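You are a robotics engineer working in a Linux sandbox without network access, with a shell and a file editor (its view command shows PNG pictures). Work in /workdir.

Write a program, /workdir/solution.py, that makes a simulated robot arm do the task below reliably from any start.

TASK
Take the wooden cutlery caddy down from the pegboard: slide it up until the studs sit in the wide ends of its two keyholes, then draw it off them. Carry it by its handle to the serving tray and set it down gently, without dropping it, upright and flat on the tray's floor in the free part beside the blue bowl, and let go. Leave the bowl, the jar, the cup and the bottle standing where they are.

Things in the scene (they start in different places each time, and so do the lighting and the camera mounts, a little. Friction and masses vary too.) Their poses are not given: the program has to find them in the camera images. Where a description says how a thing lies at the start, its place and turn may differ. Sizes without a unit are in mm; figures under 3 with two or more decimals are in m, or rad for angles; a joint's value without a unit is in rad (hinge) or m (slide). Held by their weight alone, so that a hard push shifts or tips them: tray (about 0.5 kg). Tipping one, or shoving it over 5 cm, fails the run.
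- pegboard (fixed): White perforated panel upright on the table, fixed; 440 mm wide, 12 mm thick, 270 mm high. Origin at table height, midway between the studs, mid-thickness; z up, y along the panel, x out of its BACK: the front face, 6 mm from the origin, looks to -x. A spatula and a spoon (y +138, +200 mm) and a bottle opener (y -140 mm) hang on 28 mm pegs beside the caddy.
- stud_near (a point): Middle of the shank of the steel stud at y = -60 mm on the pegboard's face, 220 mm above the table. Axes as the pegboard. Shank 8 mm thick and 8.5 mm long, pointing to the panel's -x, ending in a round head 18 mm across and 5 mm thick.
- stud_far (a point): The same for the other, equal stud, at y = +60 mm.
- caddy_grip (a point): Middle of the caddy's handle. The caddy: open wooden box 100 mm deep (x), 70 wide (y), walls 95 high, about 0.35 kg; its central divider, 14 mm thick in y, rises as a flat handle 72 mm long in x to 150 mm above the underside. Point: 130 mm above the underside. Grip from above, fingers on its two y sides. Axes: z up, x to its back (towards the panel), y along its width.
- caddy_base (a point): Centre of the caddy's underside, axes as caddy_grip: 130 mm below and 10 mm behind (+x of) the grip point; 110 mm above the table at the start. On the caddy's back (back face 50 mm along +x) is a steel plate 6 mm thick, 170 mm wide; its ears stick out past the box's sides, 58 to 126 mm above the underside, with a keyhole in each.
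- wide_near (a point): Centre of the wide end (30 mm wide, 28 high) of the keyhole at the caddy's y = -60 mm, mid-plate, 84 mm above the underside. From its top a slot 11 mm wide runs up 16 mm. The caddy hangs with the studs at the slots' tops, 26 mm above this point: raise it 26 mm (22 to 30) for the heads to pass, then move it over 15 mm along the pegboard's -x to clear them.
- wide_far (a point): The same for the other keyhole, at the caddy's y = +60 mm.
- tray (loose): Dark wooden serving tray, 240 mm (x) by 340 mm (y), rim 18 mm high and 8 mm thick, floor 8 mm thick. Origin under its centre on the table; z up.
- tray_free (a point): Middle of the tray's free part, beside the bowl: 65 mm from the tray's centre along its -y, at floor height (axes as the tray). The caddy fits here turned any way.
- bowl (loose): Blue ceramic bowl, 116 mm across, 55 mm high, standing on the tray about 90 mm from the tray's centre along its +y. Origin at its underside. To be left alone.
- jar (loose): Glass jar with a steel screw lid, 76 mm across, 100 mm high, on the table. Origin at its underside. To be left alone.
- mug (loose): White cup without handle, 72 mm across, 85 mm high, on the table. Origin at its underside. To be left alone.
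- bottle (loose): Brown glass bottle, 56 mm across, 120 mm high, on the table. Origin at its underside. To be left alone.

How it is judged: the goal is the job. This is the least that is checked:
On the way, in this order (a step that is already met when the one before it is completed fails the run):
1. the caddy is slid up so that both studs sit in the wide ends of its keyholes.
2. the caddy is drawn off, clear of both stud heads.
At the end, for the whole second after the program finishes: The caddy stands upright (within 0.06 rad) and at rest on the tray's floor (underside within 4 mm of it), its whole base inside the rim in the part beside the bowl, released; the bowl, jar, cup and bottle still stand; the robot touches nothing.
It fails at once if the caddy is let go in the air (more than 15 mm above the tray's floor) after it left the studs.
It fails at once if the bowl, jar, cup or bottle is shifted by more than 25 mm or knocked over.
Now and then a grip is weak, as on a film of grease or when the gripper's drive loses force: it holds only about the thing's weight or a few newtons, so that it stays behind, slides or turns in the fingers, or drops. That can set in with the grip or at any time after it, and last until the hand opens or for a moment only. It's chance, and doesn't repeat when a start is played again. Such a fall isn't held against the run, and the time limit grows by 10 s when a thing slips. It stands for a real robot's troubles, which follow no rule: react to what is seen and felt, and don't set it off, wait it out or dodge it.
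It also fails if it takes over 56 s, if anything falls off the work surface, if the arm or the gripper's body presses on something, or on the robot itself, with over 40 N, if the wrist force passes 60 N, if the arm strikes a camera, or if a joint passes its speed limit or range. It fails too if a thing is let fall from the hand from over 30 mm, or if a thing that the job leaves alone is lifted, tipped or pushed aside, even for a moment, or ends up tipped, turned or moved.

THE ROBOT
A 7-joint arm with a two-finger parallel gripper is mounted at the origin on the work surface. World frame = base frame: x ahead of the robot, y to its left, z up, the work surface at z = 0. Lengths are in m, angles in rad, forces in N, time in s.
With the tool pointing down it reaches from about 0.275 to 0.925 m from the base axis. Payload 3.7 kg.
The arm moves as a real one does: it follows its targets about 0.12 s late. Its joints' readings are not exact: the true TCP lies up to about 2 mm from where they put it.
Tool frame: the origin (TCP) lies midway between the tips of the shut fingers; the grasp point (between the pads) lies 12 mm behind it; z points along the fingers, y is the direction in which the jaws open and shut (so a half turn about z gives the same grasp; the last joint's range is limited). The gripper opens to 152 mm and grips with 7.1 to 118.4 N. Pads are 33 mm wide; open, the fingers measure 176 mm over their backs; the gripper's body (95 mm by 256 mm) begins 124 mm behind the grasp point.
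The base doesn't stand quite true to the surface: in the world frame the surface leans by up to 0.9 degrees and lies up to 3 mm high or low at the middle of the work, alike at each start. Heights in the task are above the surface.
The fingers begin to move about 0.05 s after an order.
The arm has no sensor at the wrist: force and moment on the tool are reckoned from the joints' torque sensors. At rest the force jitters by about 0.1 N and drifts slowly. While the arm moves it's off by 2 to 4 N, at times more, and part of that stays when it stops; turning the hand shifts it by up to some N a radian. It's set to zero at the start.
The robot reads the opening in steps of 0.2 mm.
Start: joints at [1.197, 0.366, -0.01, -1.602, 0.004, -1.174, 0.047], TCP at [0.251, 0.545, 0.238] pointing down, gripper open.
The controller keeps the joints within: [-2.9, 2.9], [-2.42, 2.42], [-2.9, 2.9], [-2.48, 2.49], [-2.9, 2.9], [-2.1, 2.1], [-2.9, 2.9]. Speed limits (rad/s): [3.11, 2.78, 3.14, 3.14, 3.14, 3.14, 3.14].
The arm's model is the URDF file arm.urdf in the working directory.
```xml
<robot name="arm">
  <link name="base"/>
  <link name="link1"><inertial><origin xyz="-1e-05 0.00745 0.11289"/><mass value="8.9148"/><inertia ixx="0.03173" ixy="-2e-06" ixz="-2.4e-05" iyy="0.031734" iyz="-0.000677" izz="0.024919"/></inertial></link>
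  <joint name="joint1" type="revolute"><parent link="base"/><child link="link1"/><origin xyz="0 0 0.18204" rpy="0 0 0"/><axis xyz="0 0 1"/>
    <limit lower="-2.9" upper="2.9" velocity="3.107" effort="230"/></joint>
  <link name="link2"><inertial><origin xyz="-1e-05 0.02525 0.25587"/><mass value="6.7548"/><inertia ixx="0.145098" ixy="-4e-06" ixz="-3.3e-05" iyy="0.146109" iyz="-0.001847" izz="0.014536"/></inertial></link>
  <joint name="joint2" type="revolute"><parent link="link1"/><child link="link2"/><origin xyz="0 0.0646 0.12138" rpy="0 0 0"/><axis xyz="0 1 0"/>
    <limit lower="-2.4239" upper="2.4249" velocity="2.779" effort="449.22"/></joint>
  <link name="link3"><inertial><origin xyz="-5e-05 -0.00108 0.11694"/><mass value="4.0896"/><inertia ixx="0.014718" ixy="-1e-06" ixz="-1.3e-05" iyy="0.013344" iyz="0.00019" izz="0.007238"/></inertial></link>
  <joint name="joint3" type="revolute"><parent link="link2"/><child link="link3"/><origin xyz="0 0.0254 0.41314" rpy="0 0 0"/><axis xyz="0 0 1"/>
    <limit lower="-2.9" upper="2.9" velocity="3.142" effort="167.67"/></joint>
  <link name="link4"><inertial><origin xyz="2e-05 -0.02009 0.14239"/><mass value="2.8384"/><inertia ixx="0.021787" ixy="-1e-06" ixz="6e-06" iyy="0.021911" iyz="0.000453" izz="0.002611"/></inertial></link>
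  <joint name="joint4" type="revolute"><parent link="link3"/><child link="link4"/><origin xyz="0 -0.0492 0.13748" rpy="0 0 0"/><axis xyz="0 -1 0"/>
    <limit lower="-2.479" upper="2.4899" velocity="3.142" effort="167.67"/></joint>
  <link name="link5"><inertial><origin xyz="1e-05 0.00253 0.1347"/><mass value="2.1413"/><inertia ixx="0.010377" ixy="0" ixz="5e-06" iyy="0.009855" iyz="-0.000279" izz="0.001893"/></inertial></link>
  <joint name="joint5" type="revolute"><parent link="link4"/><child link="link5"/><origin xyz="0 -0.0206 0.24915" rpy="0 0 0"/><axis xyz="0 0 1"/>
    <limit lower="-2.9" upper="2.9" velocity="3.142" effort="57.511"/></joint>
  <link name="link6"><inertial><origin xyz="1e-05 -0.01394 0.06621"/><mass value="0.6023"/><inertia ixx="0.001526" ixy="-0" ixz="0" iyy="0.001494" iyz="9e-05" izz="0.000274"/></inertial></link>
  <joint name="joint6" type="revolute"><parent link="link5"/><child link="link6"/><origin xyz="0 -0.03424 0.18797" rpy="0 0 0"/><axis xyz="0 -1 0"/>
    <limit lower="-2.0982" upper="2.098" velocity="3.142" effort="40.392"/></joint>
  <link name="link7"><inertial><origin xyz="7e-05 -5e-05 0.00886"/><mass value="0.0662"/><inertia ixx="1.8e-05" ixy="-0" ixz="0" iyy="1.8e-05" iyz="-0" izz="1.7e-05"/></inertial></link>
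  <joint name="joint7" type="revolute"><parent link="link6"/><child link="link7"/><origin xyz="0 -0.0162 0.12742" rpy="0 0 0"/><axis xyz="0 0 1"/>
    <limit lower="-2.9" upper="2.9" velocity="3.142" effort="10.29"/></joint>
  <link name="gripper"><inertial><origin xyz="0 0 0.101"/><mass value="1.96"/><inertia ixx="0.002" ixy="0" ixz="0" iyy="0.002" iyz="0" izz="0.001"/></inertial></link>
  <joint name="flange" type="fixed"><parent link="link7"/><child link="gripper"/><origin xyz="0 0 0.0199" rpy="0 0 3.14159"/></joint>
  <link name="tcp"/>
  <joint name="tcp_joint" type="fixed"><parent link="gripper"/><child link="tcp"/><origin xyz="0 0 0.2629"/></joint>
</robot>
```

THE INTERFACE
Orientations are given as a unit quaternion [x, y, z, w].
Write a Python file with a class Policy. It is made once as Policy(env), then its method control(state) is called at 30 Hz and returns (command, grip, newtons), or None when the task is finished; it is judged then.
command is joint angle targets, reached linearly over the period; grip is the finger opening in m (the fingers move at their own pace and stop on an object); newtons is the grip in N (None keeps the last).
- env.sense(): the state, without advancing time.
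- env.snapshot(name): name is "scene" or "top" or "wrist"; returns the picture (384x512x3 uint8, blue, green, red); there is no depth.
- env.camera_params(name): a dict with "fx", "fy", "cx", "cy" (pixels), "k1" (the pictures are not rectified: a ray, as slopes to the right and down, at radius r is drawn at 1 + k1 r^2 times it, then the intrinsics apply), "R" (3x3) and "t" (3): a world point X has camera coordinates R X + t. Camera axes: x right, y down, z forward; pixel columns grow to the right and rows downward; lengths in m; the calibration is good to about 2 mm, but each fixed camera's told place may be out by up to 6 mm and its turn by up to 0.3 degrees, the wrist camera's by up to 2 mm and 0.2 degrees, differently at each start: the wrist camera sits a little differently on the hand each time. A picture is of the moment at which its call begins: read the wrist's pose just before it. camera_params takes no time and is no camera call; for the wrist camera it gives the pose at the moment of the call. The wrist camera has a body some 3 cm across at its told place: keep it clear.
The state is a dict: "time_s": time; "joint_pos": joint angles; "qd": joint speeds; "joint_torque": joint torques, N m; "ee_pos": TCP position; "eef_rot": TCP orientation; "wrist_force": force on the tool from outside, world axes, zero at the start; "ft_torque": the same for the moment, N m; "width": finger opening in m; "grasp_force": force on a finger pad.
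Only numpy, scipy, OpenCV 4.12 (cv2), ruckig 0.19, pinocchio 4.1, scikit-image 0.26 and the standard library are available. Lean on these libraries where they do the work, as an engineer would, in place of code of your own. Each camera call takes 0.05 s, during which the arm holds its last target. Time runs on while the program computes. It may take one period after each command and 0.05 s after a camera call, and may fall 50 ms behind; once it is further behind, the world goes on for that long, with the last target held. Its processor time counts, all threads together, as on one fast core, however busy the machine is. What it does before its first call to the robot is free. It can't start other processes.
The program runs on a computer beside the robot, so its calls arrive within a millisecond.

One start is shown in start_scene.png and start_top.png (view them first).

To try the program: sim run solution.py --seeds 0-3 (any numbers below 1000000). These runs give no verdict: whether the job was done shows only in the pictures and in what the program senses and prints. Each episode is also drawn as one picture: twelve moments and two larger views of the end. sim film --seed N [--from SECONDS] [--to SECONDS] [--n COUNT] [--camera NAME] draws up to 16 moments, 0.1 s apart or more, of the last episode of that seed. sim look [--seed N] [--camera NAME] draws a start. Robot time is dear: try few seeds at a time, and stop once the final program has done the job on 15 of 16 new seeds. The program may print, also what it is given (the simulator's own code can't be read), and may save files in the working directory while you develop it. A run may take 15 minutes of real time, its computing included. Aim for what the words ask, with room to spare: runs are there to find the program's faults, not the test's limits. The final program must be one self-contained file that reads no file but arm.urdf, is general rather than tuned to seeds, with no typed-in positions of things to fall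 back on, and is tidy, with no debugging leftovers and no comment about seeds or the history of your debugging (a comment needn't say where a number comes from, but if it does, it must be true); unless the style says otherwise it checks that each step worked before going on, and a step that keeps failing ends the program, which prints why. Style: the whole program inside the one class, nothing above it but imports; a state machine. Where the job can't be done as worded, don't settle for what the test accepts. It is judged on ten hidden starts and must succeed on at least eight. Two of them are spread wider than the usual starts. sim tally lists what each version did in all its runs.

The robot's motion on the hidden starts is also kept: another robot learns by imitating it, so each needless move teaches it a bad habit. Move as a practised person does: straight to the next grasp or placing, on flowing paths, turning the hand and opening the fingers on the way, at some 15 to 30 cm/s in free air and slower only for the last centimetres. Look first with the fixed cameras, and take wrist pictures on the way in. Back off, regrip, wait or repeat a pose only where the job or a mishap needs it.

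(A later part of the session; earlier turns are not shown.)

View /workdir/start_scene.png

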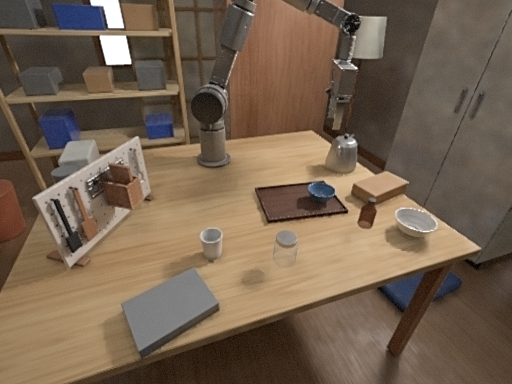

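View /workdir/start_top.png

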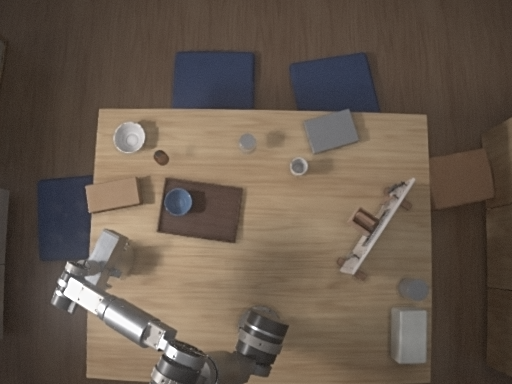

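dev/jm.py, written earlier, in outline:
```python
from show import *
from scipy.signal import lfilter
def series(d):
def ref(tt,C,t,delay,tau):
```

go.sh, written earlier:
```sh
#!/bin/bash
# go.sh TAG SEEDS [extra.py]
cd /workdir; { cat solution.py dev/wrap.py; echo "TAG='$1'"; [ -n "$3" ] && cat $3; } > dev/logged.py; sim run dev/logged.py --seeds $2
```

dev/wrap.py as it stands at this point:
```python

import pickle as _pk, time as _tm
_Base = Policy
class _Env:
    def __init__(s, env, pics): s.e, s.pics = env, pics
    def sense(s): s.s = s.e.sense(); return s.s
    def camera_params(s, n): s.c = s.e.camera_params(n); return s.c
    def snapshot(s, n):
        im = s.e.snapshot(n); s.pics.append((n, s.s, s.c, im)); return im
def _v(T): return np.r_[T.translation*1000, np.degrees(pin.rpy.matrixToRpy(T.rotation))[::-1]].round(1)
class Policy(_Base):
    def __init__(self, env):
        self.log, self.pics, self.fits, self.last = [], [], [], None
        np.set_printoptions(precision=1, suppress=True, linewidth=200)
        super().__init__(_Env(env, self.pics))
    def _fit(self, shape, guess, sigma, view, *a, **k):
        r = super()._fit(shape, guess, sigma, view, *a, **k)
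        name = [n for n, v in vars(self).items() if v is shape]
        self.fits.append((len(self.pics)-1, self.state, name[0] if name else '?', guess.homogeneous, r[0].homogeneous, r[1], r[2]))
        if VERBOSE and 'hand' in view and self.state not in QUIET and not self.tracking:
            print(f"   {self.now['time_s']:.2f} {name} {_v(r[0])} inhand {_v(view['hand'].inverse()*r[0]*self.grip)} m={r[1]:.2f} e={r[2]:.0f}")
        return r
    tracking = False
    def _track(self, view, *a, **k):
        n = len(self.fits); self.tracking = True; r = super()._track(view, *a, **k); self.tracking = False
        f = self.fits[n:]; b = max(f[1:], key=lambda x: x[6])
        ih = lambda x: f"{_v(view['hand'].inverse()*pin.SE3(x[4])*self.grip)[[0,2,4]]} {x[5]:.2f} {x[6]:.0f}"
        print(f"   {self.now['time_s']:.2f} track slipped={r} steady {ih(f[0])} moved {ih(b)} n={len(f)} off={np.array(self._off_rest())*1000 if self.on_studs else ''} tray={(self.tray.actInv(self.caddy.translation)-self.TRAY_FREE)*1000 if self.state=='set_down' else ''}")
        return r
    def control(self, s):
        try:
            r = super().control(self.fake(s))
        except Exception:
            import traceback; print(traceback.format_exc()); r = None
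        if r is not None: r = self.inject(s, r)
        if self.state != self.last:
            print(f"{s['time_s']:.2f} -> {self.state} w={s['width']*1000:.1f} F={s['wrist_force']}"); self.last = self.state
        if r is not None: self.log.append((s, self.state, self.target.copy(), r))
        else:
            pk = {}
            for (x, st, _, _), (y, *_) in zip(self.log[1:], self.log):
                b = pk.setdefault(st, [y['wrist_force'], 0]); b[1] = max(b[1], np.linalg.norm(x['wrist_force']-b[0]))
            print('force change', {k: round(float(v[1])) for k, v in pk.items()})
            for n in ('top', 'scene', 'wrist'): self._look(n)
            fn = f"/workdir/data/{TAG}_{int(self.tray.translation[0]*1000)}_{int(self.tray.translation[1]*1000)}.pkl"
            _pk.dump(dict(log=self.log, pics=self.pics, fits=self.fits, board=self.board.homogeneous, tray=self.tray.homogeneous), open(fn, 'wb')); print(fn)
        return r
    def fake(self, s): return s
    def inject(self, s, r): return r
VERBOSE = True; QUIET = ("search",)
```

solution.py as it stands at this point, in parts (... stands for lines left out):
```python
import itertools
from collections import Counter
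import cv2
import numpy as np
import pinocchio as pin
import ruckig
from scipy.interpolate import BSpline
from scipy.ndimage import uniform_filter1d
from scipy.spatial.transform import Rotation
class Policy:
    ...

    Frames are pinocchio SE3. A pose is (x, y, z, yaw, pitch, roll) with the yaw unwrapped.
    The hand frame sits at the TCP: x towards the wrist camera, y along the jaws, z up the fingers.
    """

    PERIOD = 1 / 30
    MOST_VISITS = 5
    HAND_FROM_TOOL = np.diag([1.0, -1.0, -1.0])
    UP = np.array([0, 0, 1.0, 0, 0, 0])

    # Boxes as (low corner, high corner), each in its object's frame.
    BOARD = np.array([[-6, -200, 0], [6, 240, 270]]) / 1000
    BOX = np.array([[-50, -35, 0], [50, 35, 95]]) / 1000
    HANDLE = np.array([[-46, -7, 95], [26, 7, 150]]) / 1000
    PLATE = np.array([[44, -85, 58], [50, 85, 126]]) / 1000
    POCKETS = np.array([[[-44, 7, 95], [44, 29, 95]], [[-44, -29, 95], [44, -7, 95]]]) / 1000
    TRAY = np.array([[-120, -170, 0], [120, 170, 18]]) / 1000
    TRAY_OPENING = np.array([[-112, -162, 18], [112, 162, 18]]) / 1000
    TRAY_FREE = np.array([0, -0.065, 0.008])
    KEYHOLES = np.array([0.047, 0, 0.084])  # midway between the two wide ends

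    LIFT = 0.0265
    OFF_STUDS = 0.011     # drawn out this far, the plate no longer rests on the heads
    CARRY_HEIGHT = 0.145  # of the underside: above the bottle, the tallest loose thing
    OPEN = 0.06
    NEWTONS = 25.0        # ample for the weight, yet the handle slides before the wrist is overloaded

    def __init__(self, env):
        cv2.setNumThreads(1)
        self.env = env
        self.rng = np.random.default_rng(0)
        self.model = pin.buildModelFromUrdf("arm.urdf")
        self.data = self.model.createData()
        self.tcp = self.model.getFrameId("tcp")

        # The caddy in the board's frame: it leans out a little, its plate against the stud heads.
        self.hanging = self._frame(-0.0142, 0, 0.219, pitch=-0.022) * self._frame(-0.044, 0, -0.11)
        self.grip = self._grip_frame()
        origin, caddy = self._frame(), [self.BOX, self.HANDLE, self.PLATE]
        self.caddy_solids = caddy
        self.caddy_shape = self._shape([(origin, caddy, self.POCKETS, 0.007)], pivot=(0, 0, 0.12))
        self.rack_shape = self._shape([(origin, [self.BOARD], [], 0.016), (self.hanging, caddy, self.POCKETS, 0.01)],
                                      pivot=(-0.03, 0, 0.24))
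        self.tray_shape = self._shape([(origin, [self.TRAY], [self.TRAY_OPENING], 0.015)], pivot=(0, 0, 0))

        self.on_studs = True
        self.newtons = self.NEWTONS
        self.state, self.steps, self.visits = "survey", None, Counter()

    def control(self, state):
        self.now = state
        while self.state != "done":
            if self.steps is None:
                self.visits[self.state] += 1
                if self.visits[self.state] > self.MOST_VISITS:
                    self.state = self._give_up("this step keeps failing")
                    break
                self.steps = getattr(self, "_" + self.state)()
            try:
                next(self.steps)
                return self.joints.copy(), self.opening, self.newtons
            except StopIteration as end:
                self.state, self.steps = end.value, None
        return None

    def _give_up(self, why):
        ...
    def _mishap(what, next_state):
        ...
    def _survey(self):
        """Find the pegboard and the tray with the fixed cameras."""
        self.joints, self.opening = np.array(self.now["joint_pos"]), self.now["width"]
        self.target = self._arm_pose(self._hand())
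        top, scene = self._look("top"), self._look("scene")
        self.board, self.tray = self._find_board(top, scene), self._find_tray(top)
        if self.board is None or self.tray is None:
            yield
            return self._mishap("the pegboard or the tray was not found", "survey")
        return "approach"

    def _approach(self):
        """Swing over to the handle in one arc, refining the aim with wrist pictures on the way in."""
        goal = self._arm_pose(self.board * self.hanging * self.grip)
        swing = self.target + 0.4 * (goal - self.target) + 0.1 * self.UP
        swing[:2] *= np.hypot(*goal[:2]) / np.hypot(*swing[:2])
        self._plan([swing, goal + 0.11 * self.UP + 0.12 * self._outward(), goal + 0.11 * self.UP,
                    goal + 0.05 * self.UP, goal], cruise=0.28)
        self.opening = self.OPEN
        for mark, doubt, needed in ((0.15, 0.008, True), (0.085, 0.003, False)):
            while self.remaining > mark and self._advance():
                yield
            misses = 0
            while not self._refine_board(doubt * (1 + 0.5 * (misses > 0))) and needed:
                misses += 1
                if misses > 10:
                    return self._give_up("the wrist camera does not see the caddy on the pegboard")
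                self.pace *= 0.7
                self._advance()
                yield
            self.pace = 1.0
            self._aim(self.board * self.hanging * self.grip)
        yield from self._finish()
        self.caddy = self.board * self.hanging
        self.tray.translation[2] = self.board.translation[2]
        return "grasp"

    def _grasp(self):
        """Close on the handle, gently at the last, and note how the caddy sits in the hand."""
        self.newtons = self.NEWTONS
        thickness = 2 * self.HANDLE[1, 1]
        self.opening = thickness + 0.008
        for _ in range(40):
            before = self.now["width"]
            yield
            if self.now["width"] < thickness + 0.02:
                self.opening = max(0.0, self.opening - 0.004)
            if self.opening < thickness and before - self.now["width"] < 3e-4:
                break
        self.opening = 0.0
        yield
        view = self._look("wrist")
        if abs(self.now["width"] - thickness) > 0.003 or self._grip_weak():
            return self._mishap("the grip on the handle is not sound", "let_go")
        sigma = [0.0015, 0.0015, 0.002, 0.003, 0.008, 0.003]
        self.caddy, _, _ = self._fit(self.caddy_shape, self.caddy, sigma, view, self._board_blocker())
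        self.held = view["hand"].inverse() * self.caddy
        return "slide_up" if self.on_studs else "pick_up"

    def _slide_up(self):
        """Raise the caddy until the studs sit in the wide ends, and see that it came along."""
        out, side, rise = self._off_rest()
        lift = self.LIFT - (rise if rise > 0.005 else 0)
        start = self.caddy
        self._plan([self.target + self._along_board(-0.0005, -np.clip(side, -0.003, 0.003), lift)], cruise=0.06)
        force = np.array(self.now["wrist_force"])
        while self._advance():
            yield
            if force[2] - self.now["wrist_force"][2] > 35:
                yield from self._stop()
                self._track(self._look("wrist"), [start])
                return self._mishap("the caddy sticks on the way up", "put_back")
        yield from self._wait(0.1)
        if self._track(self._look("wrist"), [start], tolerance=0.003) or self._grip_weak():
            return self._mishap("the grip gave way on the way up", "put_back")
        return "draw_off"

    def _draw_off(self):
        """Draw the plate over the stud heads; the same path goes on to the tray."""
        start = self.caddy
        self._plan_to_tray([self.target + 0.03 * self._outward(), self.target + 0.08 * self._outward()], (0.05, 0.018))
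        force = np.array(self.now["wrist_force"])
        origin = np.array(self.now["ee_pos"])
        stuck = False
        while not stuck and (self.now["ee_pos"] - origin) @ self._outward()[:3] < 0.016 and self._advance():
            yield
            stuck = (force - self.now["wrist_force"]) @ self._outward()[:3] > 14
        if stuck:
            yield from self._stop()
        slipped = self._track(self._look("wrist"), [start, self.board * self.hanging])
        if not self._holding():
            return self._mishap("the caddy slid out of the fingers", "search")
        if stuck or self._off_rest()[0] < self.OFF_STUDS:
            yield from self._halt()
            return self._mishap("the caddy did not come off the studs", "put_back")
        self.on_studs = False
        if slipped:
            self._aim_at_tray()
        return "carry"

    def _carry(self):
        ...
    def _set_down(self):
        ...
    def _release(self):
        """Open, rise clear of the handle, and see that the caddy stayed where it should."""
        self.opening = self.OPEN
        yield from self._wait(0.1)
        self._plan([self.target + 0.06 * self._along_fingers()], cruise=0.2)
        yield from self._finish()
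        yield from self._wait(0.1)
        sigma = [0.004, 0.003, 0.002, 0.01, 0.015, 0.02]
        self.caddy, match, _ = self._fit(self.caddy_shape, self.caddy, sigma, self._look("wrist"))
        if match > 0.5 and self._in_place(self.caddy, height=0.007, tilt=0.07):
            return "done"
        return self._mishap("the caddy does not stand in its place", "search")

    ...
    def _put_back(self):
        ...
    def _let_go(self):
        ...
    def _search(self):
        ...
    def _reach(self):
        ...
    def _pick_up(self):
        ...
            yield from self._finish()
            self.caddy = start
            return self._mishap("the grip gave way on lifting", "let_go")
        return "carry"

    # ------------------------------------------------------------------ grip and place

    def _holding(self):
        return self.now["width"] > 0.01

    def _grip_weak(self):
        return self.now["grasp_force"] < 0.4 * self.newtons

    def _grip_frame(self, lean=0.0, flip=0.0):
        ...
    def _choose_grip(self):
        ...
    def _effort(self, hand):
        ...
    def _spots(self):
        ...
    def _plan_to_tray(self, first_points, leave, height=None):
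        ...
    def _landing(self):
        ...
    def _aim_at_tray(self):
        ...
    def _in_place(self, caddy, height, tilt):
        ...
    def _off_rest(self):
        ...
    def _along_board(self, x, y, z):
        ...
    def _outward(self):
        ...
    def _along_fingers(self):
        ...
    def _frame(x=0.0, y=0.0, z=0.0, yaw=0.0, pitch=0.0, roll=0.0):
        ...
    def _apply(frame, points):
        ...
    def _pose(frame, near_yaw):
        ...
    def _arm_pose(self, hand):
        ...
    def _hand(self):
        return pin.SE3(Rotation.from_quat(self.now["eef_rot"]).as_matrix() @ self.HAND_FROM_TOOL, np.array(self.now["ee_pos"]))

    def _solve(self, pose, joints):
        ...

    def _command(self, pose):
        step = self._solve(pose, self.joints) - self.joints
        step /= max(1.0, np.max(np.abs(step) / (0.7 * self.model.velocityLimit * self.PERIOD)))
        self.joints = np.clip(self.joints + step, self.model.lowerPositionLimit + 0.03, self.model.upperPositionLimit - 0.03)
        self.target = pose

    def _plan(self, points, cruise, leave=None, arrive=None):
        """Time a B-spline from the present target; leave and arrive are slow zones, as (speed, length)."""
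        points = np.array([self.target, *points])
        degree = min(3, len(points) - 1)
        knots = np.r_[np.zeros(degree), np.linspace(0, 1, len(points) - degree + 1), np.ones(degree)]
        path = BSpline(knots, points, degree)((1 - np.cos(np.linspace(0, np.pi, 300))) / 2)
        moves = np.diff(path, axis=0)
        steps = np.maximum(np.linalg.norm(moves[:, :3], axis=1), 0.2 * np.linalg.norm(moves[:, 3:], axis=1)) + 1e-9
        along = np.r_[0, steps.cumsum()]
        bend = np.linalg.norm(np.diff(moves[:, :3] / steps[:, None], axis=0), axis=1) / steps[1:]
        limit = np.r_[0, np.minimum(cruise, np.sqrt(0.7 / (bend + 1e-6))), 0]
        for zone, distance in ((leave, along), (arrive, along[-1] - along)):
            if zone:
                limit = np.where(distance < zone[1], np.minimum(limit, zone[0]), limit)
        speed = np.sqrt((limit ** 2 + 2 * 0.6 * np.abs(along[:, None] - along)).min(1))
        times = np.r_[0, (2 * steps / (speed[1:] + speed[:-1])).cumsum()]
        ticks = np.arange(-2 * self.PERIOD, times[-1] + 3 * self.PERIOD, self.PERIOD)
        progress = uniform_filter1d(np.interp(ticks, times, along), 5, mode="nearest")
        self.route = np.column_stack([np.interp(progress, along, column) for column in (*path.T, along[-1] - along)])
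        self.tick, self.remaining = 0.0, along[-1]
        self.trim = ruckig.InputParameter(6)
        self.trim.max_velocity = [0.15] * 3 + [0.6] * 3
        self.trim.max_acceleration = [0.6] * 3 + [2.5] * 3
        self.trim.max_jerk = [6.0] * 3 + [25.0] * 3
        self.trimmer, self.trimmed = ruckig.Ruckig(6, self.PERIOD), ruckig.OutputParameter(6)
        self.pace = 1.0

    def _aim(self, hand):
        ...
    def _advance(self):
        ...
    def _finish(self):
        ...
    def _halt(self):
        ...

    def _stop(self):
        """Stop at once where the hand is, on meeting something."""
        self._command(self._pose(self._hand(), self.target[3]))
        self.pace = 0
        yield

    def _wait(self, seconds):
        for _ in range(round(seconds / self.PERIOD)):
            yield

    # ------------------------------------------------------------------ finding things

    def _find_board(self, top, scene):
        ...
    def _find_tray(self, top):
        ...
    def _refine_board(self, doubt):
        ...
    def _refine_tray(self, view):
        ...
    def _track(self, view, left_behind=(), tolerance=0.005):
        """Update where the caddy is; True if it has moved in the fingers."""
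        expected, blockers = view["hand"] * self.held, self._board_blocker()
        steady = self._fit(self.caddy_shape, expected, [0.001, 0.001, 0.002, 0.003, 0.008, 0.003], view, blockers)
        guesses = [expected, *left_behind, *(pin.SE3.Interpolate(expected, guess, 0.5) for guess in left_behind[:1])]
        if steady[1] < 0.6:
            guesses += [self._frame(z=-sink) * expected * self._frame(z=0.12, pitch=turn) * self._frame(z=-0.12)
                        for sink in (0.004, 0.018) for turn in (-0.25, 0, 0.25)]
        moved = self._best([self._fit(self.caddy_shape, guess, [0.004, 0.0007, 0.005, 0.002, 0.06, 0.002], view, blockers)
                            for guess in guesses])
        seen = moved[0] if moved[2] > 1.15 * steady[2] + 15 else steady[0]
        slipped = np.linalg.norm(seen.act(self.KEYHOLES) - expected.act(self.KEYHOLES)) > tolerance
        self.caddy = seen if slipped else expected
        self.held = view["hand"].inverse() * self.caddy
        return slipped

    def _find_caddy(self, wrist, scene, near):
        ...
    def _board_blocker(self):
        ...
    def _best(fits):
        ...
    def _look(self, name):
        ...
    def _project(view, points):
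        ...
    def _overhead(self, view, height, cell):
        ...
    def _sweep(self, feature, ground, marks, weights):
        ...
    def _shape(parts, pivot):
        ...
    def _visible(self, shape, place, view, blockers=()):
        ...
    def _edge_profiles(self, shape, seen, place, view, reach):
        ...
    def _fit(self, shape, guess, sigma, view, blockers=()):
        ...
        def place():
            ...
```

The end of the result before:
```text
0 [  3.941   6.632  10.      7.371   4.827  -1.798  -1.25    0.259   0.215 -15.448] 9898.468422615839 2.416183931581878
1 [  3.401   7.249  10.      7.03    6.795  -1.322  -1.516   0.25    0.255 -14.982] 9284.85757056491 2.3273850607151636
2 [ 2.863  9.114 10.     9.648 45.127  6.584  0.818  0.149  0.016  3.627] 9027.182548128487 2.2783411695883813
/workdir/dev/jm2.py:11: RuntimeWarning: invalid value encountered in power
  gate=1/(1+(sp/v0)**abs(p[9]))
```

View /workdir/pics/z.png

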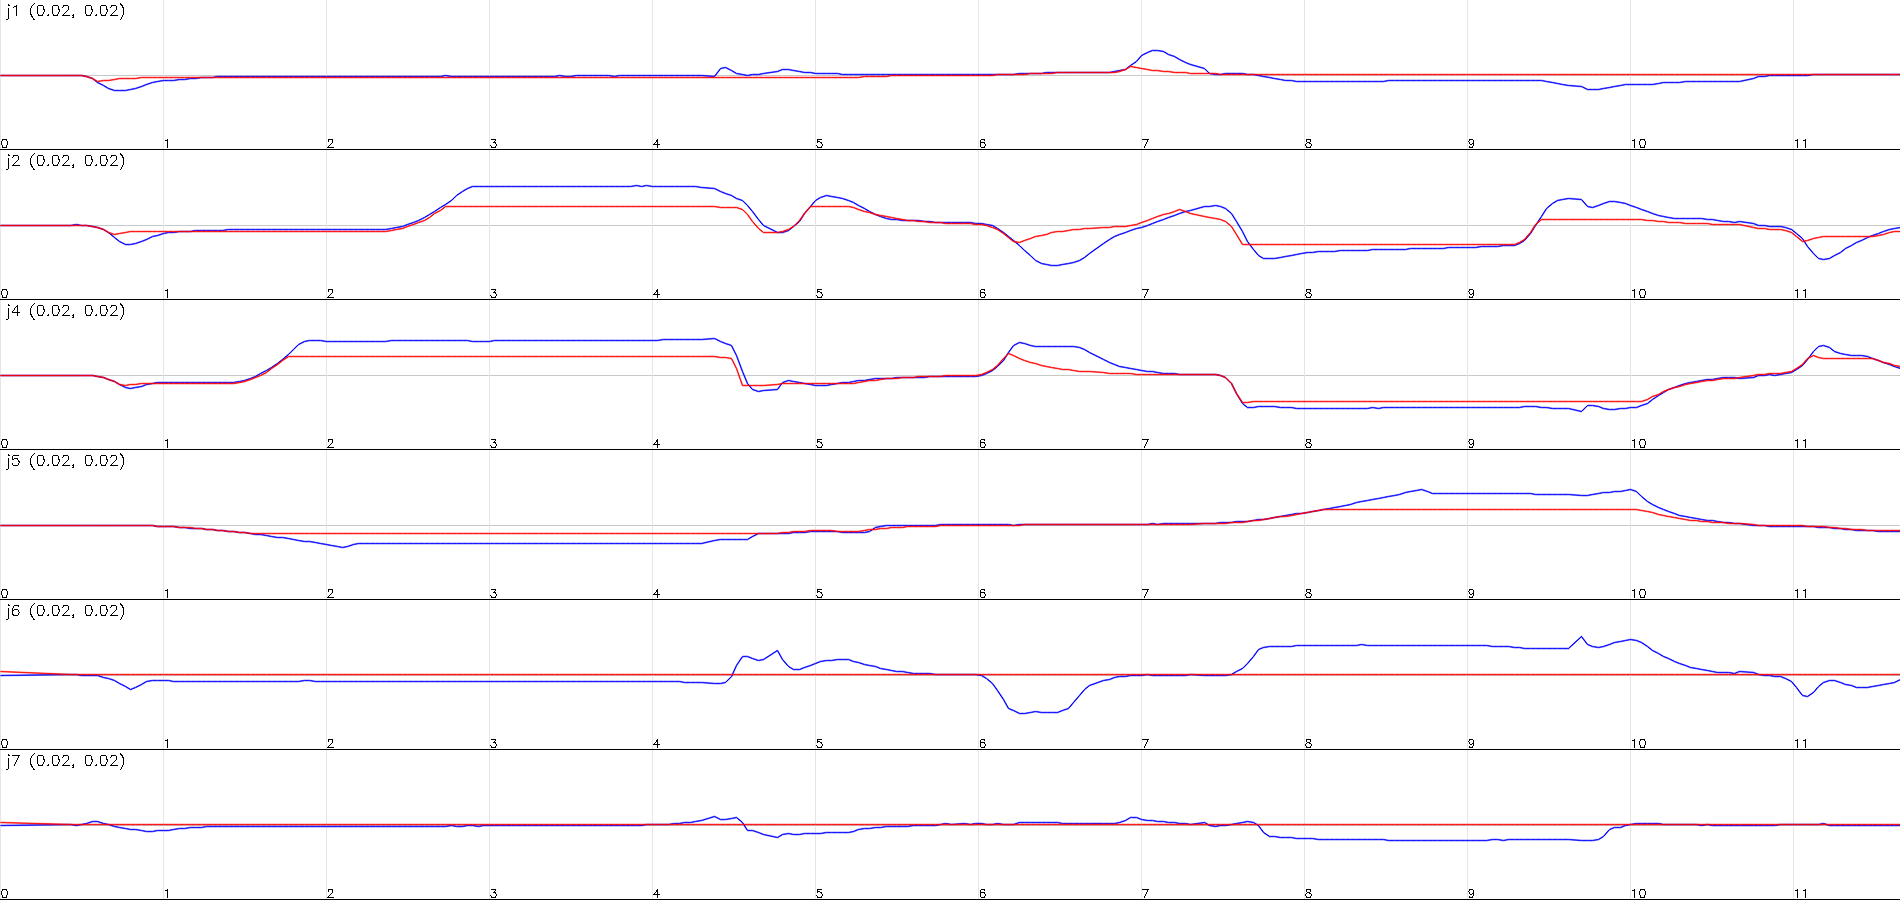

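```bash
cd /workdir; cat > dev/jm3.py <<'E'
from jm import *
D=[]
for f in ('b_448_206','b_460_230','a_562_178','a_503_56','b_494_109'):
    d=load(f); t,q,tt,C=series(d); g=np.arange(0,t[-1],.01)
    D.append((t,q,g,ref(tt,C,g,.05,.065),ref(tt,C,g,.05,.001)))
def simu(Pm,r,c):
    w=Pm[:,:7]*1e-3; tau=Pm[:,7:8]; e0=Pm[:,8:9]; q=r[0]+0*w; I=0*w; out=[]
    for k in range(len(r)):
        u=r[k]+I; q=np.minimum(np.maximum(q,u-w/2),u+w/2); I=I+(r[k]-q)*(np.abs(c[k]-q).max(1,keepdims=True)<e0)*(.01/tau); out.append(q)
    return np.array(out)
mu=np.array([6,12,10,11,13,11,4,.2,.015]); sd=mu*.3; rng=np.random.default_rng(0)
np.set_printoptions(precision=3)
for it in range(12):
    Pm=np.abs(mu+sd*rng.normal(size=(200,9)))
    cost=sum(np.abs(simu(Pm,r,c)[np.minimum(np.rint(t/.01).astype(int),len(g)-1)]-r[np.minimum(np.rint(t/.01).astype(int),len(g)-1)][:,None]-(q-np.column_stack([np.interp(t,g,x) for x in r.T]))[:,None]).mean((0,2)) for t,q,g,r,c in D)/5
    b=Pm[np.argsort(cost)[:20]]; mu=b.mean(0); sd=b.std(0)*1.2
print(mu,cost.min())
t,q,g,r,c=D[0]; m=simu(mu[None],r,c)[:,0]; I=lambda a:np.column_stack([np.interp(t,g,c) for c in a.T])
cv2.imwrite('pics/z.png',plot([(f'j{j+1}',((I(r)-q)[:,j],I(r-m)[:,j]),(.02,.02)) for j in (0,1,3,4,5,6)],t,H=150))
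E
python dev/jm3.py
```

View /workdir/pics/z.png

```text
[11.218 12.028 16.165 11.663 10.255  8.761  3.571  0.234  0.022] 0.0005596231736822117
```

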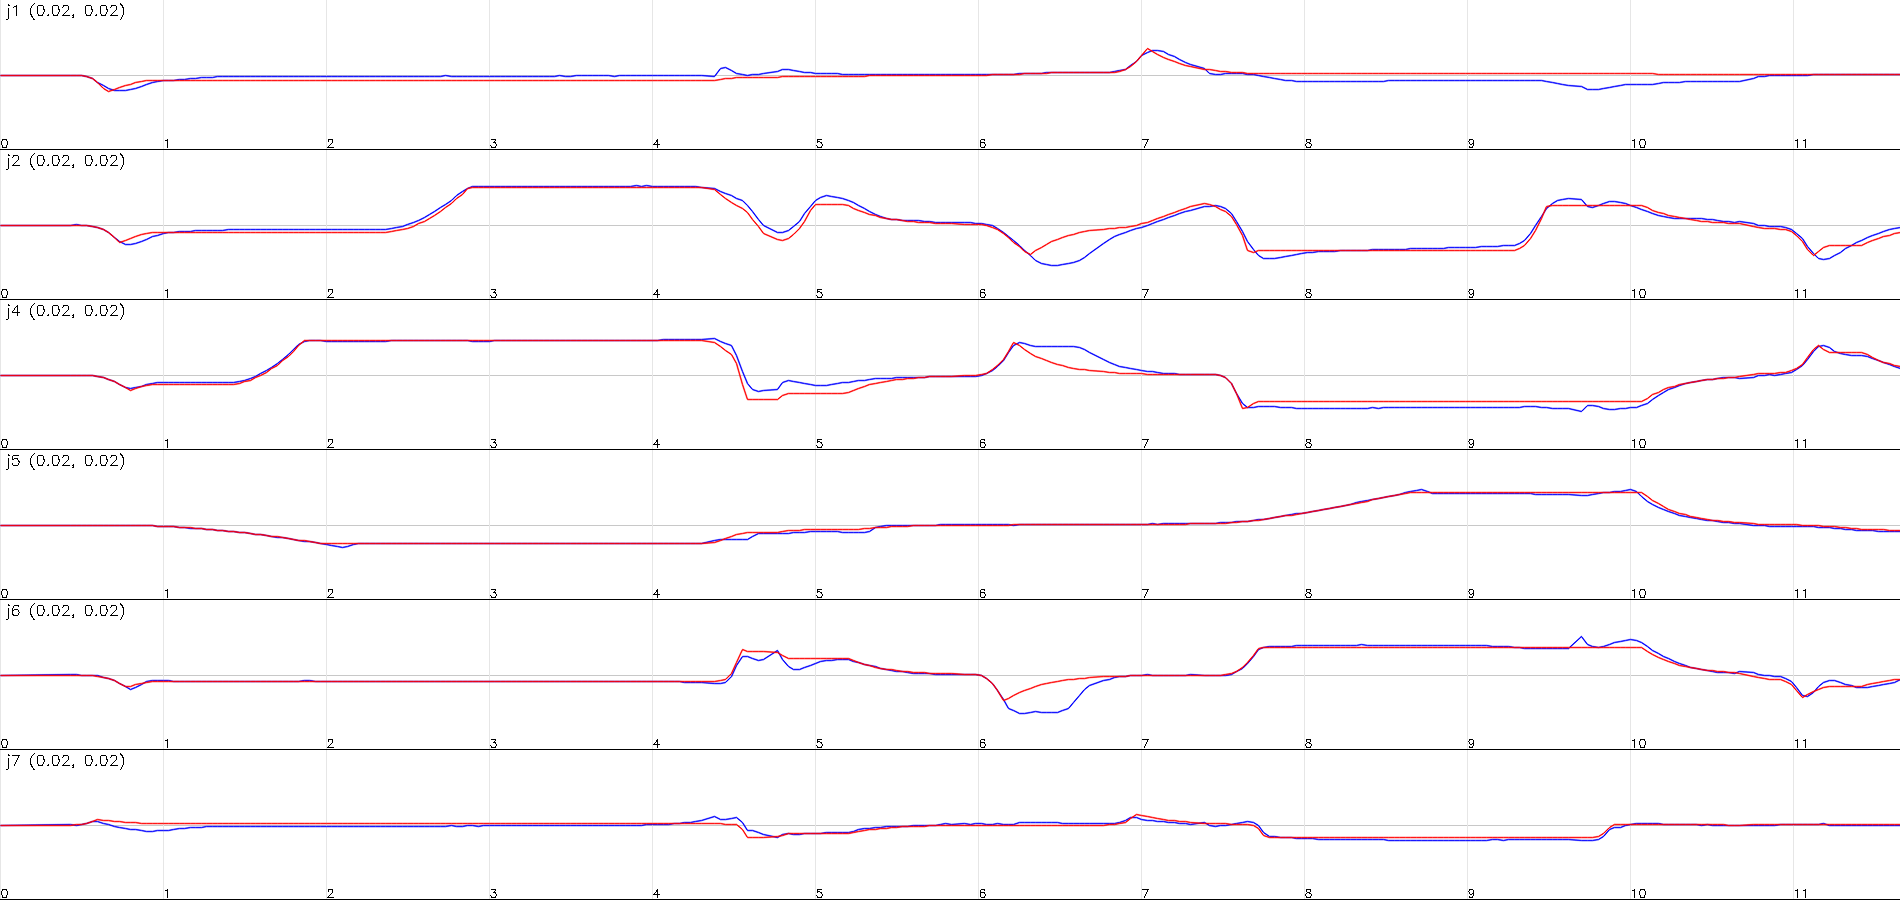

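```bash
cd /workdir; python - <<'E'
s=open('solution.py').read()
def rep(a,b,n=1):
    global s
    assert s.count(a)>=1,a
    s=s.replace(a,b)
rep('''    HAND_FROM_TOOL''','''    HAND_FROM_TOOL''')
rep('''    UP = np.array([0, 0, 1.0, 0, 0, 0])
''','''    UP = np.array([0, 0, 1.0, 0, 0, 0])
    STICTION = np.array([9, 10, 0, 10, 8.5, 7.5, 3]) / 1000  # how far a joint's target leads before it turns back
''')
rep('''wrist is overloaded
''','''wrist is overloaded
    SQUEEZE = 110.0       # for a grip that is giving way
''')
rep('''        self.newtons = self.NEWTONS
        self.state,''','''        self.newtons, self.gripping = self.NEWTONS, False
        self.state,''')
rep('''                return self.joints.copy(), self.opening, self.newtons
''','''                if self.gripping and self._grip_weak():
                    self.newtons = self.SQUEEZE
                return self._lead_friction(), self.opening, self.newtons
''')
rep('''        self.target = self._arm_pose(self._hand())
''','''        self.target = self._arm_pose(self._hand())
        self.last_joints, self.friction, self.lead = self.joints, np.zeros(7), np.zeros(7)
''')
rep('''    def _plan(self, points''','''    def _lead_friction(self):
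        """The joint targets, led when a joint turns back, until the arm's own controller has taken that up."""
        friction = np.clip(self.friction + 6 * (self.joints - self.last_joints), -self.STICTION / 2, self.STICTION / 2)
        if np.abs(self.last_joints + self.lead - self.now["joint_pos"]).max() < 0.022:
            self.lead *= np.exp(-self.PERIOD / 0.23)
        self.lead += friction - self.friction
        self.friction, self.last_joints = friction, self.joints
        return self.joints + self.lead

    def _plan(self, points''')
rep("< 0.4 * self.newtons","< 0.92 * self.newtons")
rep('''        self.held = view["hand"].inverse() * self.caddy
        return "slide_up"''','''        self.held, self.gripping = view["hand"].inverse() * self.caddy, True
        return "slide_up"''')
rep('''        self.opening = self.OPEN
        yield from self._wait''','''        self._open()
        yield from self._wait''')
rep('''        self.opening = self.OPEN
        lookout''','''        self._open()
        lookout''')
rep('''        self.opening = self.OPEN
        for mark''','''        self._open()
        for mark''')
rep('''        self.newtons = self.NEWTONS
        thickness''','''        thickness''')
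rep('''    def _holding(self)''','''    def _open(self):
        self.opening, self.newtons, self.gripping = self.OPEN, self.NEWTONS, False

    def _holding(self)''')
rep('''        yield from self._wait(0.1)
        if self._track(self._look("wrist"), [start], tol''','''        yield from self._settle(0.0025)
        if self._track(self._look("wrist"), [start], tol''')
rep('''    def _wait(self''','''    def _settle(self, distance):
        """Let the hand catch up with its target."""
        for _ in range(25):
            if np.linalg.norm(self.now["ee_pos"] - self.target[:3]) < distance:
                break
            yield

    def _wait(self''')
rep('''        stuck = False
        while not stuck and (self.now["ee_pos"] - origin) @ self._outward()[:3] < 0.016 and self._advance():
            yield
            stuck = (force - self.now["wrist_force"]) @ self._outward()[:3] > 14
''','''        out, stuck = 0.0, False
        while not stuck and out < 0.016 and self._advance():
            yield
            out = (self.now["ee_pos"] - origin) @ self._outward()[:3]
            stuck = (force - self.now["wrist_force"]) @ self._outward()[:3] > 14 or (out < 0.002 and self._grip_weak())
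''')
rep("LIFT = 0.0265","LIFT = 0.026")
open('solution.py','w').write(s)
s=open('dev/wrap.py').read()
s=s.replace("        if self.state != self.last:","""        if self.gripping and r is not None and abs(s['grasp_force']-self.lastg) > 1.5: print(f"   {s['time_s']:.2f} {self.state} GRIP {s['grasp_force']:.1f} of {self.newtons} w={s['width']*1000:.1f}")
        if not self.gripping or abs(s['grasp_force']-self.lastg) > 1.5: self.lastg = s['grasp_force']
        if self.state != self.last:""").replace("    tracking = False","    tracking = False; lastg = 0")
open('dev/wrap.py','w').write(s)
E
cat > dev/inj.py <<'E'
import random as _r
_P = Policy
class Policy(_P):
    """dev only: opens the jaws a hair behind the program's back"""
    plan = None
    def fake(self, s):
        if self.plan and self.plan.get('t') and s['time_s'] < self.plan['t'] + self.plan['dur'] + .3 and self.gripping:
            return dict(s, grasp_force=self.newtons)
        return s
    def inject(self, s, r):
        if self.plan is None:
            self.plan = dict(_r.SystemRandom().choice(PLANS)); self.plan['delay'] = _r.SystemRandom().uniform(*self.plan['delay']); print('PLAN', self.plan)
        p = self.plan
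        if self.state == p['state'] and 't' not in p: p['t'] = s['time_s'] + p['delay']
        if 't' in p and s['time_s'] >= p['t'] and self.gripping and p.setdefault('n', round(p['dur']*30)) > 0:
            p['n'] -= 1
            return r[0], p['w'], r[2]
        return r
E
(cat dev/inj.py; echo "PLANS=[dict(state='carry',delay=(0.1,1.7),dur=.25,w=.0155)]") > dev/i_drop.py
dev/go.sh c 8-11 dev/i_drop.py
```

```text
seed 8: ran (20.63 s, 4.12 s of it while the program computed)
  peaks (forces smoothed over 0.04 s; joint_speed as a share of its limit): {'wrist_N': 30.83, 'joint_speed': 0.2}
  printed:
    PLAN {'state': 'carry', 'delay': 0.28491853572599035, 'dur': 0.25, 'w': 0.0155}
    0.00 -> approach w=152.4 F=[0. 0. 0.]
       3.81 ['rack_shape'] [ 453.9 -346.9   -6.6 -126.9   -0.     0.1] inhand [ 151.3   -4.  -227.3   -7.8    1.1   -0. ] m=0.70 e=679
       4.19 ['rack_shape'] [ 454.8 -346.6   -6.7 -126.6   -0.     0.2] inhand [  74.8   -1.2 -205.8   -0.     1.2    0.1] m=0.74 e=662
    4.88 -> grasp w=59.9 F=[ 6.5  7.4 -0.6]
       5.34 ['caddy_shape'] [ 488.7 -302.5  101.6 -126.7   -1.3    0.2] inhand [-1.4  0.9  2.3 -0.   0.1  0.1] m=0.81 e=242
    5.34 -> slide_up w=13.9 F=[5.5 6.3 1.7]
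       6.09 track slipped=False steady [-1.3  2.4  0.1] 0.75 302 moved [-1.3  2.6  0.2] 0.71 276 n=4 off=[ 2.6  0.2 28.1] tray=
    6.09 -> draw_off w=13.9 F=[ 5.6  5.9 -3.9]
       6.71 track slipped=False steady [-1.5  2.4  0.6] 0.87 424 moved [-1.4  3.   0.7] 0.87 427 n=5 off=[20.5 -0.4 28.5] tray=
    6.71 -> carry w=13.9 F=[ 4.5  5.4 -3.4]
       7.09 carry GRIP 0.0 of 25.0 w=14.4
    Mishap: the caddy was dropped.
    7.42 -> search w=5.5 F=[5.4 7.1 0.3]
    8.62 -> reach w=59.9 F=[4.  6.3 0.4]
       13.93 ['caddy_shape'] [ 511.4 -231.8   -8.  -116.3    0.     0.7] inhand [ -5.6   2.5 -99.5  -0.    2.5   0.3] m=0.83 e=450
       14.18 ['caddy_shape'] [ 512.2 -232.3   -5.9 -116.2    0.3    0.9] inhand [ -4.5   2.4 -57.1  -0.1   2.5   0.4] m=0.88 e=481
    14.80 -> grasp w=59.9 F=[5.3 7.  0.3]
       15.27 ['caddy_shape'] [ 512.5 -232.2   -5.  -116.4    0.4    0.8] inhand [-1.5  0.9  1.8  0.   0.1  0.1] m=0.81 e=376
    15.27 -> pick_up w=13.9 F=[4.2 8.2 3.6]
       15.78 track slipped=False steady [-1.5  2.   0.2] 0.88 429 moved [-1.5  2.3  0.4] 0.87 429 n=4 off= tray=
    15.78 -> carry w=13.9 F=[ 5.4  8.  -4. ]
       17.47 track slipped=False steady [-1.6  2.9  0.1] 0.84 423 moved [-1.5  3.3  0.1] 0.83 418 n=2 off= tray=
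       17.47 ['tray_shape'] [558.7  49.4  -5.3  -7.3  -0.    0. ] inhand [-75.5  -4.8 -97.1  90.    0.3   0.2] m=0.85 e=363
    17.72 -> set_down w=13.9 F=[ 4.4  8.5 -2.3]
       18.12 track slipped=False steady [-1.5  3.   0.7] 0.64 327 moved [-2.8  6.5  6.8] 0.67 301 n=2 off= tray=[-3.1  0.7  0.8]
    18.12 -> release w=13.9 F=[-3.   6.3 32.2]
       19.13 ['caddy_shape'] [548.  -12.2   3.7 -97.3   0.4   0.2] inhand [ -2.   -1.8 -60.   -0.2   0.6   0.3] m=0.79 e=523
    19.13 -> done w=59.9 F=[ 3.8  7.9 -1.5]
    force change {'approach': 12, 'grasp': 5, 'slide_up': 8, 'draw_off': 2, 'carry': 5, 'search': 4, 'reach': 6, 'pick_up': 10, 'set_down': 13, 'release': 22}
    /workdir/data/c_558_49.pkl
seed 9: ran (23.93 s, 4.23 s of it while the program computed)
  peaks (forces smoothed over 0.04 s; joint_speed as a share of its limit): {'wrist_N': 26.7, 'joint_speed': 0.46}
  printed:
    PLAN {'state': 'carry', 'delay': 1.0364237582340088, 'dur': 0.25, 'w': 0.0155}
    0.00 -> approach w=152.4 F=[0. 0. 0.]
       3.68 ['rack_shape'] [ 415.8 -330.3   -5.7 -127.1    0.    -0. ] inhand [ 145.8    4.5 -226.    -6.8    1.2   -0.2] m=0.75 e=723
       4.03 ['rack_shape'] [ 416.1 -330.1   -6.9 -126.9   -0.1    0. ] inhand [  77.2    0.4 -209.7    0.1    1.1   -0.1] m=0.79 e=700
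    4.72 -> grasp w=59.9 F=[-3.7  0.1 -0.7]
       5.18 ['caddy_shape'] [ 449.8 -284.9  102.  -126.9   -1.4    0. ] inhand [-2.  -0.3  3.2 -0.   0.1  0.2] m=0.73 e=170
    5.18 -> slide_up w=13.9 F=[-4.5  1.4  1.3]
       5.93 track slipped=False steady [-1.2  3.6  0. ] 0.78 251 moved [-0.6  3.1 -1.8] 0.76 237 n=4 off=[ 2.5  0.3 28.9] tray=
    5.93 -> draw_off w=13.9 F=[-4.9  1.1 -5.3]
       6.52 track slipped=False steady [-1.5  3.7  0.6] 0.81 330 moved [-1.4  4.4  0.8] 0.82 333 n=5 off=[19.2 -0.2 29.5] tray=
    6.52 -> carry w=13.9 F=[-4.6  0.  -3.8]
       7.63 carry GRIP 0.0 of 25.0 w=14.4
       7.87 track slipped=True steady [-3.   4.   0.1] 0.24 -39 moved [ -5.3 -12.7  12.2] 0.29 -14 n=8 off= tray=
       7.87 ['tray_shape'] [498.2  35.5  -6.2 -12.6   0.    0. ] inhand [-66.2 -11.3 -94.9  91.3  -0.   -0.1] m=0.90 e=402
    Mishap: the caddy moved in the fingers.
    Mishap: the caddy was dropped.
    7.95 -> search w=7.8 F=[-4.5  1.5 -0.9]
    9.78 -> reach w=59.9 F=[-6.  -0.9 -0.2]
       17.10 ['caddy_shape'] [ 480.7   13.5   30.8 -104.7    0.1   49.4] inhand [  8.9  15.3 -99.6   1.1   0.3   0.4] m=0.72 e=327
       17.38 ['caddy_shape'] [ 482.1   11.9   30.8 -104.6    0.1   49.6] inhand [  0.3   0.1 -57.5   0.3   0.3   0.2] m=0.69 e=307
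    18.00 -> grasp w=60.1 F=[-1.7  1.4  1.6]
       18.47 ['caddy_shape'] [ 481.9   12.4   31.2 -104.6    0.1   49.6] inhand [ 1.1 -0.1  2.1 -0.1 -0.1 -0. ] m=0.68 e=337
    18.47 -> pick_up w=13.9 F=[-1.8  1.6  6.2]
       18.98 track slipped=False steady [ 1.2  2.3 -0. ] 0.71 353 moved [1.2 2.5 0. ] 0.71 356 n=4 off= tray=
    18.98 -> carry w=13.9 F=[-0.9 -0.3 -3.5]
       20.87 track slipped=False steady [ 1.3  1.9 -0. ] 0.80 401 moved [ 1.3  1.8 -0. ] 0.83 423 n=2 off= tray=
       20.87 ['tray_shape'] [484.   35.1  -7.7 -15.5   0.    0. ] inhand [121.8   5.7 -20.4  51.4  27.6 -55.7] m=0.85 e=307
    21.12 -> set_down w=13.9 F=[ 0.4  0.7 -3.1]
       21.42 track slipped=False steady [ 1.1  2.4 -0.8] 0.87 486 moved [ 1.1  2.1 -0.9] 0.86 464 n=2 off= tray=[ 0.7 -3.7  3.4]
    21.42 -> release w=13.9 F=[ 1.   4.4 31. ]
       22.43 ['caddy_shape'] [ 466.1  -30.2    3.7 -105.4    0.4   -0. ] inhand [ -0.8   2.  -61.9  -0.4  -0.4   0.2] m=0.83 e=421
    22.43 -> done w=59.9 F=[ 0.1 -0.6 -3.1]
    force change {'approach': 6, 'grasp': 8, 'slide_up': 8, 'draw_off': 2, 'carry': 6, 'search': 9, 'reach': 7, 'pick_up': 10, 'set_down': 7, 'release': 27}
    /workdir/data/c_484_35.pkl
seed 10: ran (22.41 s, 4.29 s of it while the program computed)
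  peaks (forces smoothed over 0.04 s; joint_speed as a share of its limit): {'wrist_N': 11.98, 'joint_speed': 0.18}
  printed:
    PLAN {'state': 'carry', 'delay': 0.6175460133206883, 'dur': 0.25, 'w': 0.0155}
    0.00 -> approach w=152.4 F=[0. 0. 0.]
       4.49 ['rack_shape'] [ 456.8 -474.6   -7.7 -144.8    0.2    0.1] inhand [ 142.9   16.8 -228.5   -5.9    1.3    0. ] m=0.81 e=914
       4.88 ['rack_shape'] [ 456.6 -475.4   -8.1 -144.8    0.1    0.3] inhand [  75.2   -2.5 -206.7    0.2    1.2   -0. ] m=0.83 e=811
    5.56 -> grasp w=59.9 F=[ 1.2 -1.5  0.3]
       6.03 ['caddy_shape'] [ 502.4 -444.9  100.1 -144.8   -1.3    0.3] inhand [-1.1  1.8  4.1 -0.   0.1  0.2] m=0.86 e=249
    6.03 -> slide_up w=13.9 F=[-1.2  5.6 10.2]
       6.78 track slipped=False steady [-1.   4.5 -0. ] 0.85 338 moved [-0.6  3.7 -1.5] 0.87 339 n=4 off=[ 1.7  0.6 30.2] tray=
    6.78 -> draw_off w=13.9 F=[ 1.8 -1.9 -4.7]
       7.36 track slipped=False steady [-1.4  4.   0.8] 0.89 412 moved [-1.4  4.1  0.9] 0.89 412 n=5 off=[18.3 -0.3 30.7] tray=
    7.36 -> carry w=13.9 F=[ 0.1 -2.5 -2.7]
       8.07 carry GRIP 0.0 of 25.0 w=14.4
    Mishap: the caddy was dropped.
    8.41 -> search w=5.5 F=[ 2.6 -2.4  0.1]
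    9.71 -> reach w=59.9 F=[ 1.1 -1.2  0.2]
       14.91 ['caddy_shape'] [ 604.4 -246.6   -8.8 -127.6    0.5    0.7] inhand [ -3.9   1.6 -96.4   0.    0.3   1. ] m=0.84 e=435
       15.16 ['caddy_shape'] [ 604.5 -246.5  -10.  -127.6    0.6    0.6] inhand [ -4.1   1.4 -57.    0.    0.3   0.7] m=0.86 e=462
    15.78 -> grasp w=59.9 F=[ 2.6 -1.4  0.5]
       16.24 ['caddy_shape'] [ 604.9 -247.2   -7.8 -127.6    0.4    0.6] inhand [-1.   1.8  2.8  0.  -0.2  0.1] m=0.72 e=303
    16.24 -> pick_up w=13.9 F=[ 1.2 -3.6  3.1]
       16.79 track slipped=False steady [-0.9  3.8 -0.2] 0.75 313 moved [-0.8  4.6 -0.1] 0.74 308 n=4 off= tray=
    16.79 -> carry w=13.9 F=[ 2.5 -1.9 -4.7]
       19.21 track slipped=False steady [-0.8  4.4 -0.2] 0.72 339 moved [-0.7  5.2 -0.2] 0.72 338 n=2 off= tray=
       19.21 ['tray_shape'] [558.1 245.   -6.9  -4.8   0.    0. ] inhand [-80.8   2.7 -95.9  90.4   0.2  -0.1] m=0.85 e=344
    19.46 -> set_down w=13.9 F=[ 2.7 -1.1 -2.8]
       19.89 track slipped=False steady [-0.5  4.9  0.2] 0.77 424 moved [-2.   8.4  7. ] 0.80 376 n=2 off= tray=[-5.8  3.5 -0.6]
    19.89 -> release w=13.9 F=[-0.6 -1.3  9.1]
       20.91 ['caddy_shape'] [547.3 186.1   1.1 -94.2   0.5   0.1] inhand [ -1.2  -0.7 -58.5   0.    0.5   0.3] m=0.71 e=441
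    20.91 -> done w=59.9 F=[ 3.1 -1.  -1.8]
    force change {'approach': 4, 'grasp': 12, 'slide_up': 18, 'draw_off': 6, 'carry': 5, 'search': 4, 'reach': 4, 'pick_up': 9, 'set_down': 13, 'release': 13}
    /workdir/data/c_558_244.pkl
seed 11: ran (45.89 s, 16.56 s of it while the program computed)
  peaks (forces smoothed over 0.04 s; joint_speed as a share of its limit): {'wrist_N': 5.37, 'joint_speed': 0.44}
  printed:
    PLAN {'state': 'carry', 'delay': 1.1638457552960495, 'dur': 0.25, 'w': 0.0155}
    0.00 -> approach w=152.4 F=[0. 0. 0.]
       3.79 ['rack_shape'] [ 375.8 -331.4   -7.  -148.9    0.1    0. ] inhand [ 135.9   12.3 -227.    -8.8    1.2   -0.2] m=0.37 e=169
       3.88 ['rack_shape'] [ 376.3 -330.7   -9.1 -148.7    0.1    0. ] inhand [ 118.1    8.1 -227.6   -5.2    1.3   -0.1] m=0.55 e=484
       4.26 ['rack_shape'] [ 377.2 -330.3   -9.9 -148.4    0.2    0.1] inhand [  70.2   -3.8 -205.4    0.3    1.5   -0.1] m=0.77 e=690
    4.97 -> grasp w=59.9 F=[1.5 2.3 0.9]
       5.44 ['caddy_shape'] [ 425.5 -300.8   98.9 -148.4   -1.1    0.1] inhand [-2.7 -0.5  2.4 -0.   0.1  0. ] m=0.80 e=322
    5.44 -> slide_up w=13.9 F=[1.1 2.6 2.9]
       6.19 track slipped=False steady [-2.   3.1  0. ] 0.81 315 moved [2.4 4.7 5.7] 0.75 308 n=4 off=[ 4.9 -0.9 28. ] tray=
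    6.19 -> draw_off w=13.9 F=[ 0.5  2.9 -2.6]
       6.81 track slipped=False steady [-2.3  3.5  0.7] 0.83 387 moved [-2.1  4.6  0.8] 0.86 406 n=5 off=[22.3 -1.9 28.1] tray=
    6.81 -> carry w=13.9 F=[-0.   1.6 -3.7]
       8.06 carry GRIP 0.0 of 25.0 w=14.4
       8.32 track slipped=True steady [-2.2  2.2  0.3] 0.31 -4 moved [-1.4 -5.6 18.5] 0.40 37 n=8 off= tray=
       8.32 ['tray_shape'] [418.8  82.4  -9.9   0.4   0.    0. ] inhand [-87.1  -0.5 -98.6  92.2   0.2  -0. ] m=0.84 e=337
    Mishap: the caddy moved in the fingers.
    Mishap: the caddy was dropped.
    8.41 -> search w=3.9 F=[-0.5  3.1  0.8]
    Mishap: the caddy is not to be seen.
    15.42 -> reach w=59.9 F=[-0.2  1.5  1. ]
       20.97 ['caddy_shape'] [489.  118.3   1.4   0.4  -6.2   7.5] inhand [   4.7   -6.  -104.3   -0.1    0.7   -0.1] m=0.35 e=87
       21.22 ['caddy_shape'] [480.9 121.8  -0.4   1.7  -3.6   8. ] inhand [  2.7  -1.4 -65.6   0.7   3.5   0.5] m=0.37 e=85
    21.83 -> grasp w=59.9 F=[-1.9  0.8  1.1]
    Mishap: the grip on the handle is not sound.
    22.47 -> let_go w=0.5 F=[-2.2  0.4  1.7]
       22.85 ['caddy_shape'] [481.7 121.    0.5   0.4  -3.9   7.5] inhand [ 8.7 -1.1 -0.1 -0.5  2.3  0. ] m=0.45 e=145
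    22.85 -> search w=53.5 F=[-2.1  0.4  1.7]
    24.67 -> reach w=59.9 F=[0.  0.9 1.2]
       29.77 ['caddy_shape'] [440.6 169.  -11.4  90.2  -2.5   1.4] inhand [  11.7   -0.8 -103.6   -0.6   -0.9   -0. ] m=0.34 e=42
       30.02 ['caddy_shape'] [443.2 167.6 -10.2  90.6  -2.5   0.2] inhand [ 12.5  -1.  -62.    0.1  -1.    1.1] m=0.18 e=-36
    30.64 -> grasp w=59.9 F=[1.  2.7 2.1]
    Mishap: the grip on the handle is not sound.
    31.27 -> let_go w=0.5 F=[0.2 3.  2.3]
       31.66 ['caddy_shape'] [441.3 167.5  -8.3  90.5  -0.4   1.4] inhand [ 8.8 -0.5 -0.3 -0.  -3.2 -0. ] m=0.32 e=11
    31.66 -> search w=53.5 F=[0.5 2.9 1.8]
    33.51 -> reach w=59.9 F=[0.6 1.8 0.4]
       37.70 ['caddy_shape'] [441.9 191.1  -4.5  89.6  -3.4  -0.3] inhand [   0.2    0.6 -100.3    0.    -0.4   -0.5] m=0.32 e=18
       37.95 ['caddy_shape'] [442.3 197.6  -4.1  89.1  -5.    0.2] inhand [ -4.8   1.3 -60.   -0.4   1.1  -1. ] m=0.34 e=18
    38.57 -> grasp w=59.9 F=[-1.5  1.7  2. ]
    Mishap: the grip on the handle is not sound.
    39.20 -> let_go w=0.5 F=[-0.9  1.8  2.3]
       39.58 ['caddy_shape'] [441.7 197.2   1.   90.2  -4.5  -0.6] inhand [-4.1  1.5  5.4  0.3  0.8  0.1] m=0.41 e=40
    39.58 -> search w=53.5 F=[-0.9  1.8  2.3]
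    Stopped at 'search': the caddy lies so that its handle cannot be gripped.
    41.43 -> done w=59.9 F=[0.1 1.1 0.7]
    force change {'approach': 6, 'grasp': 5, 'slide_up': 9, 'draw_off': 2, 'carry': 7, 'search': 7, 'reach': 4, 'let_go': 4}
    /workdir/data/c_418_82.pkl
seed 8 drawn, picture: /workdir/pics/film_31_8.png
seed 9 drawn, picture: /workdir/pics/film_31_9.png
seed 10 drawn, picture: /workdir/pics/film_31_10.png
seed 11 drawn, picture: /workdir/pics/film_31_11.png
4 run
```

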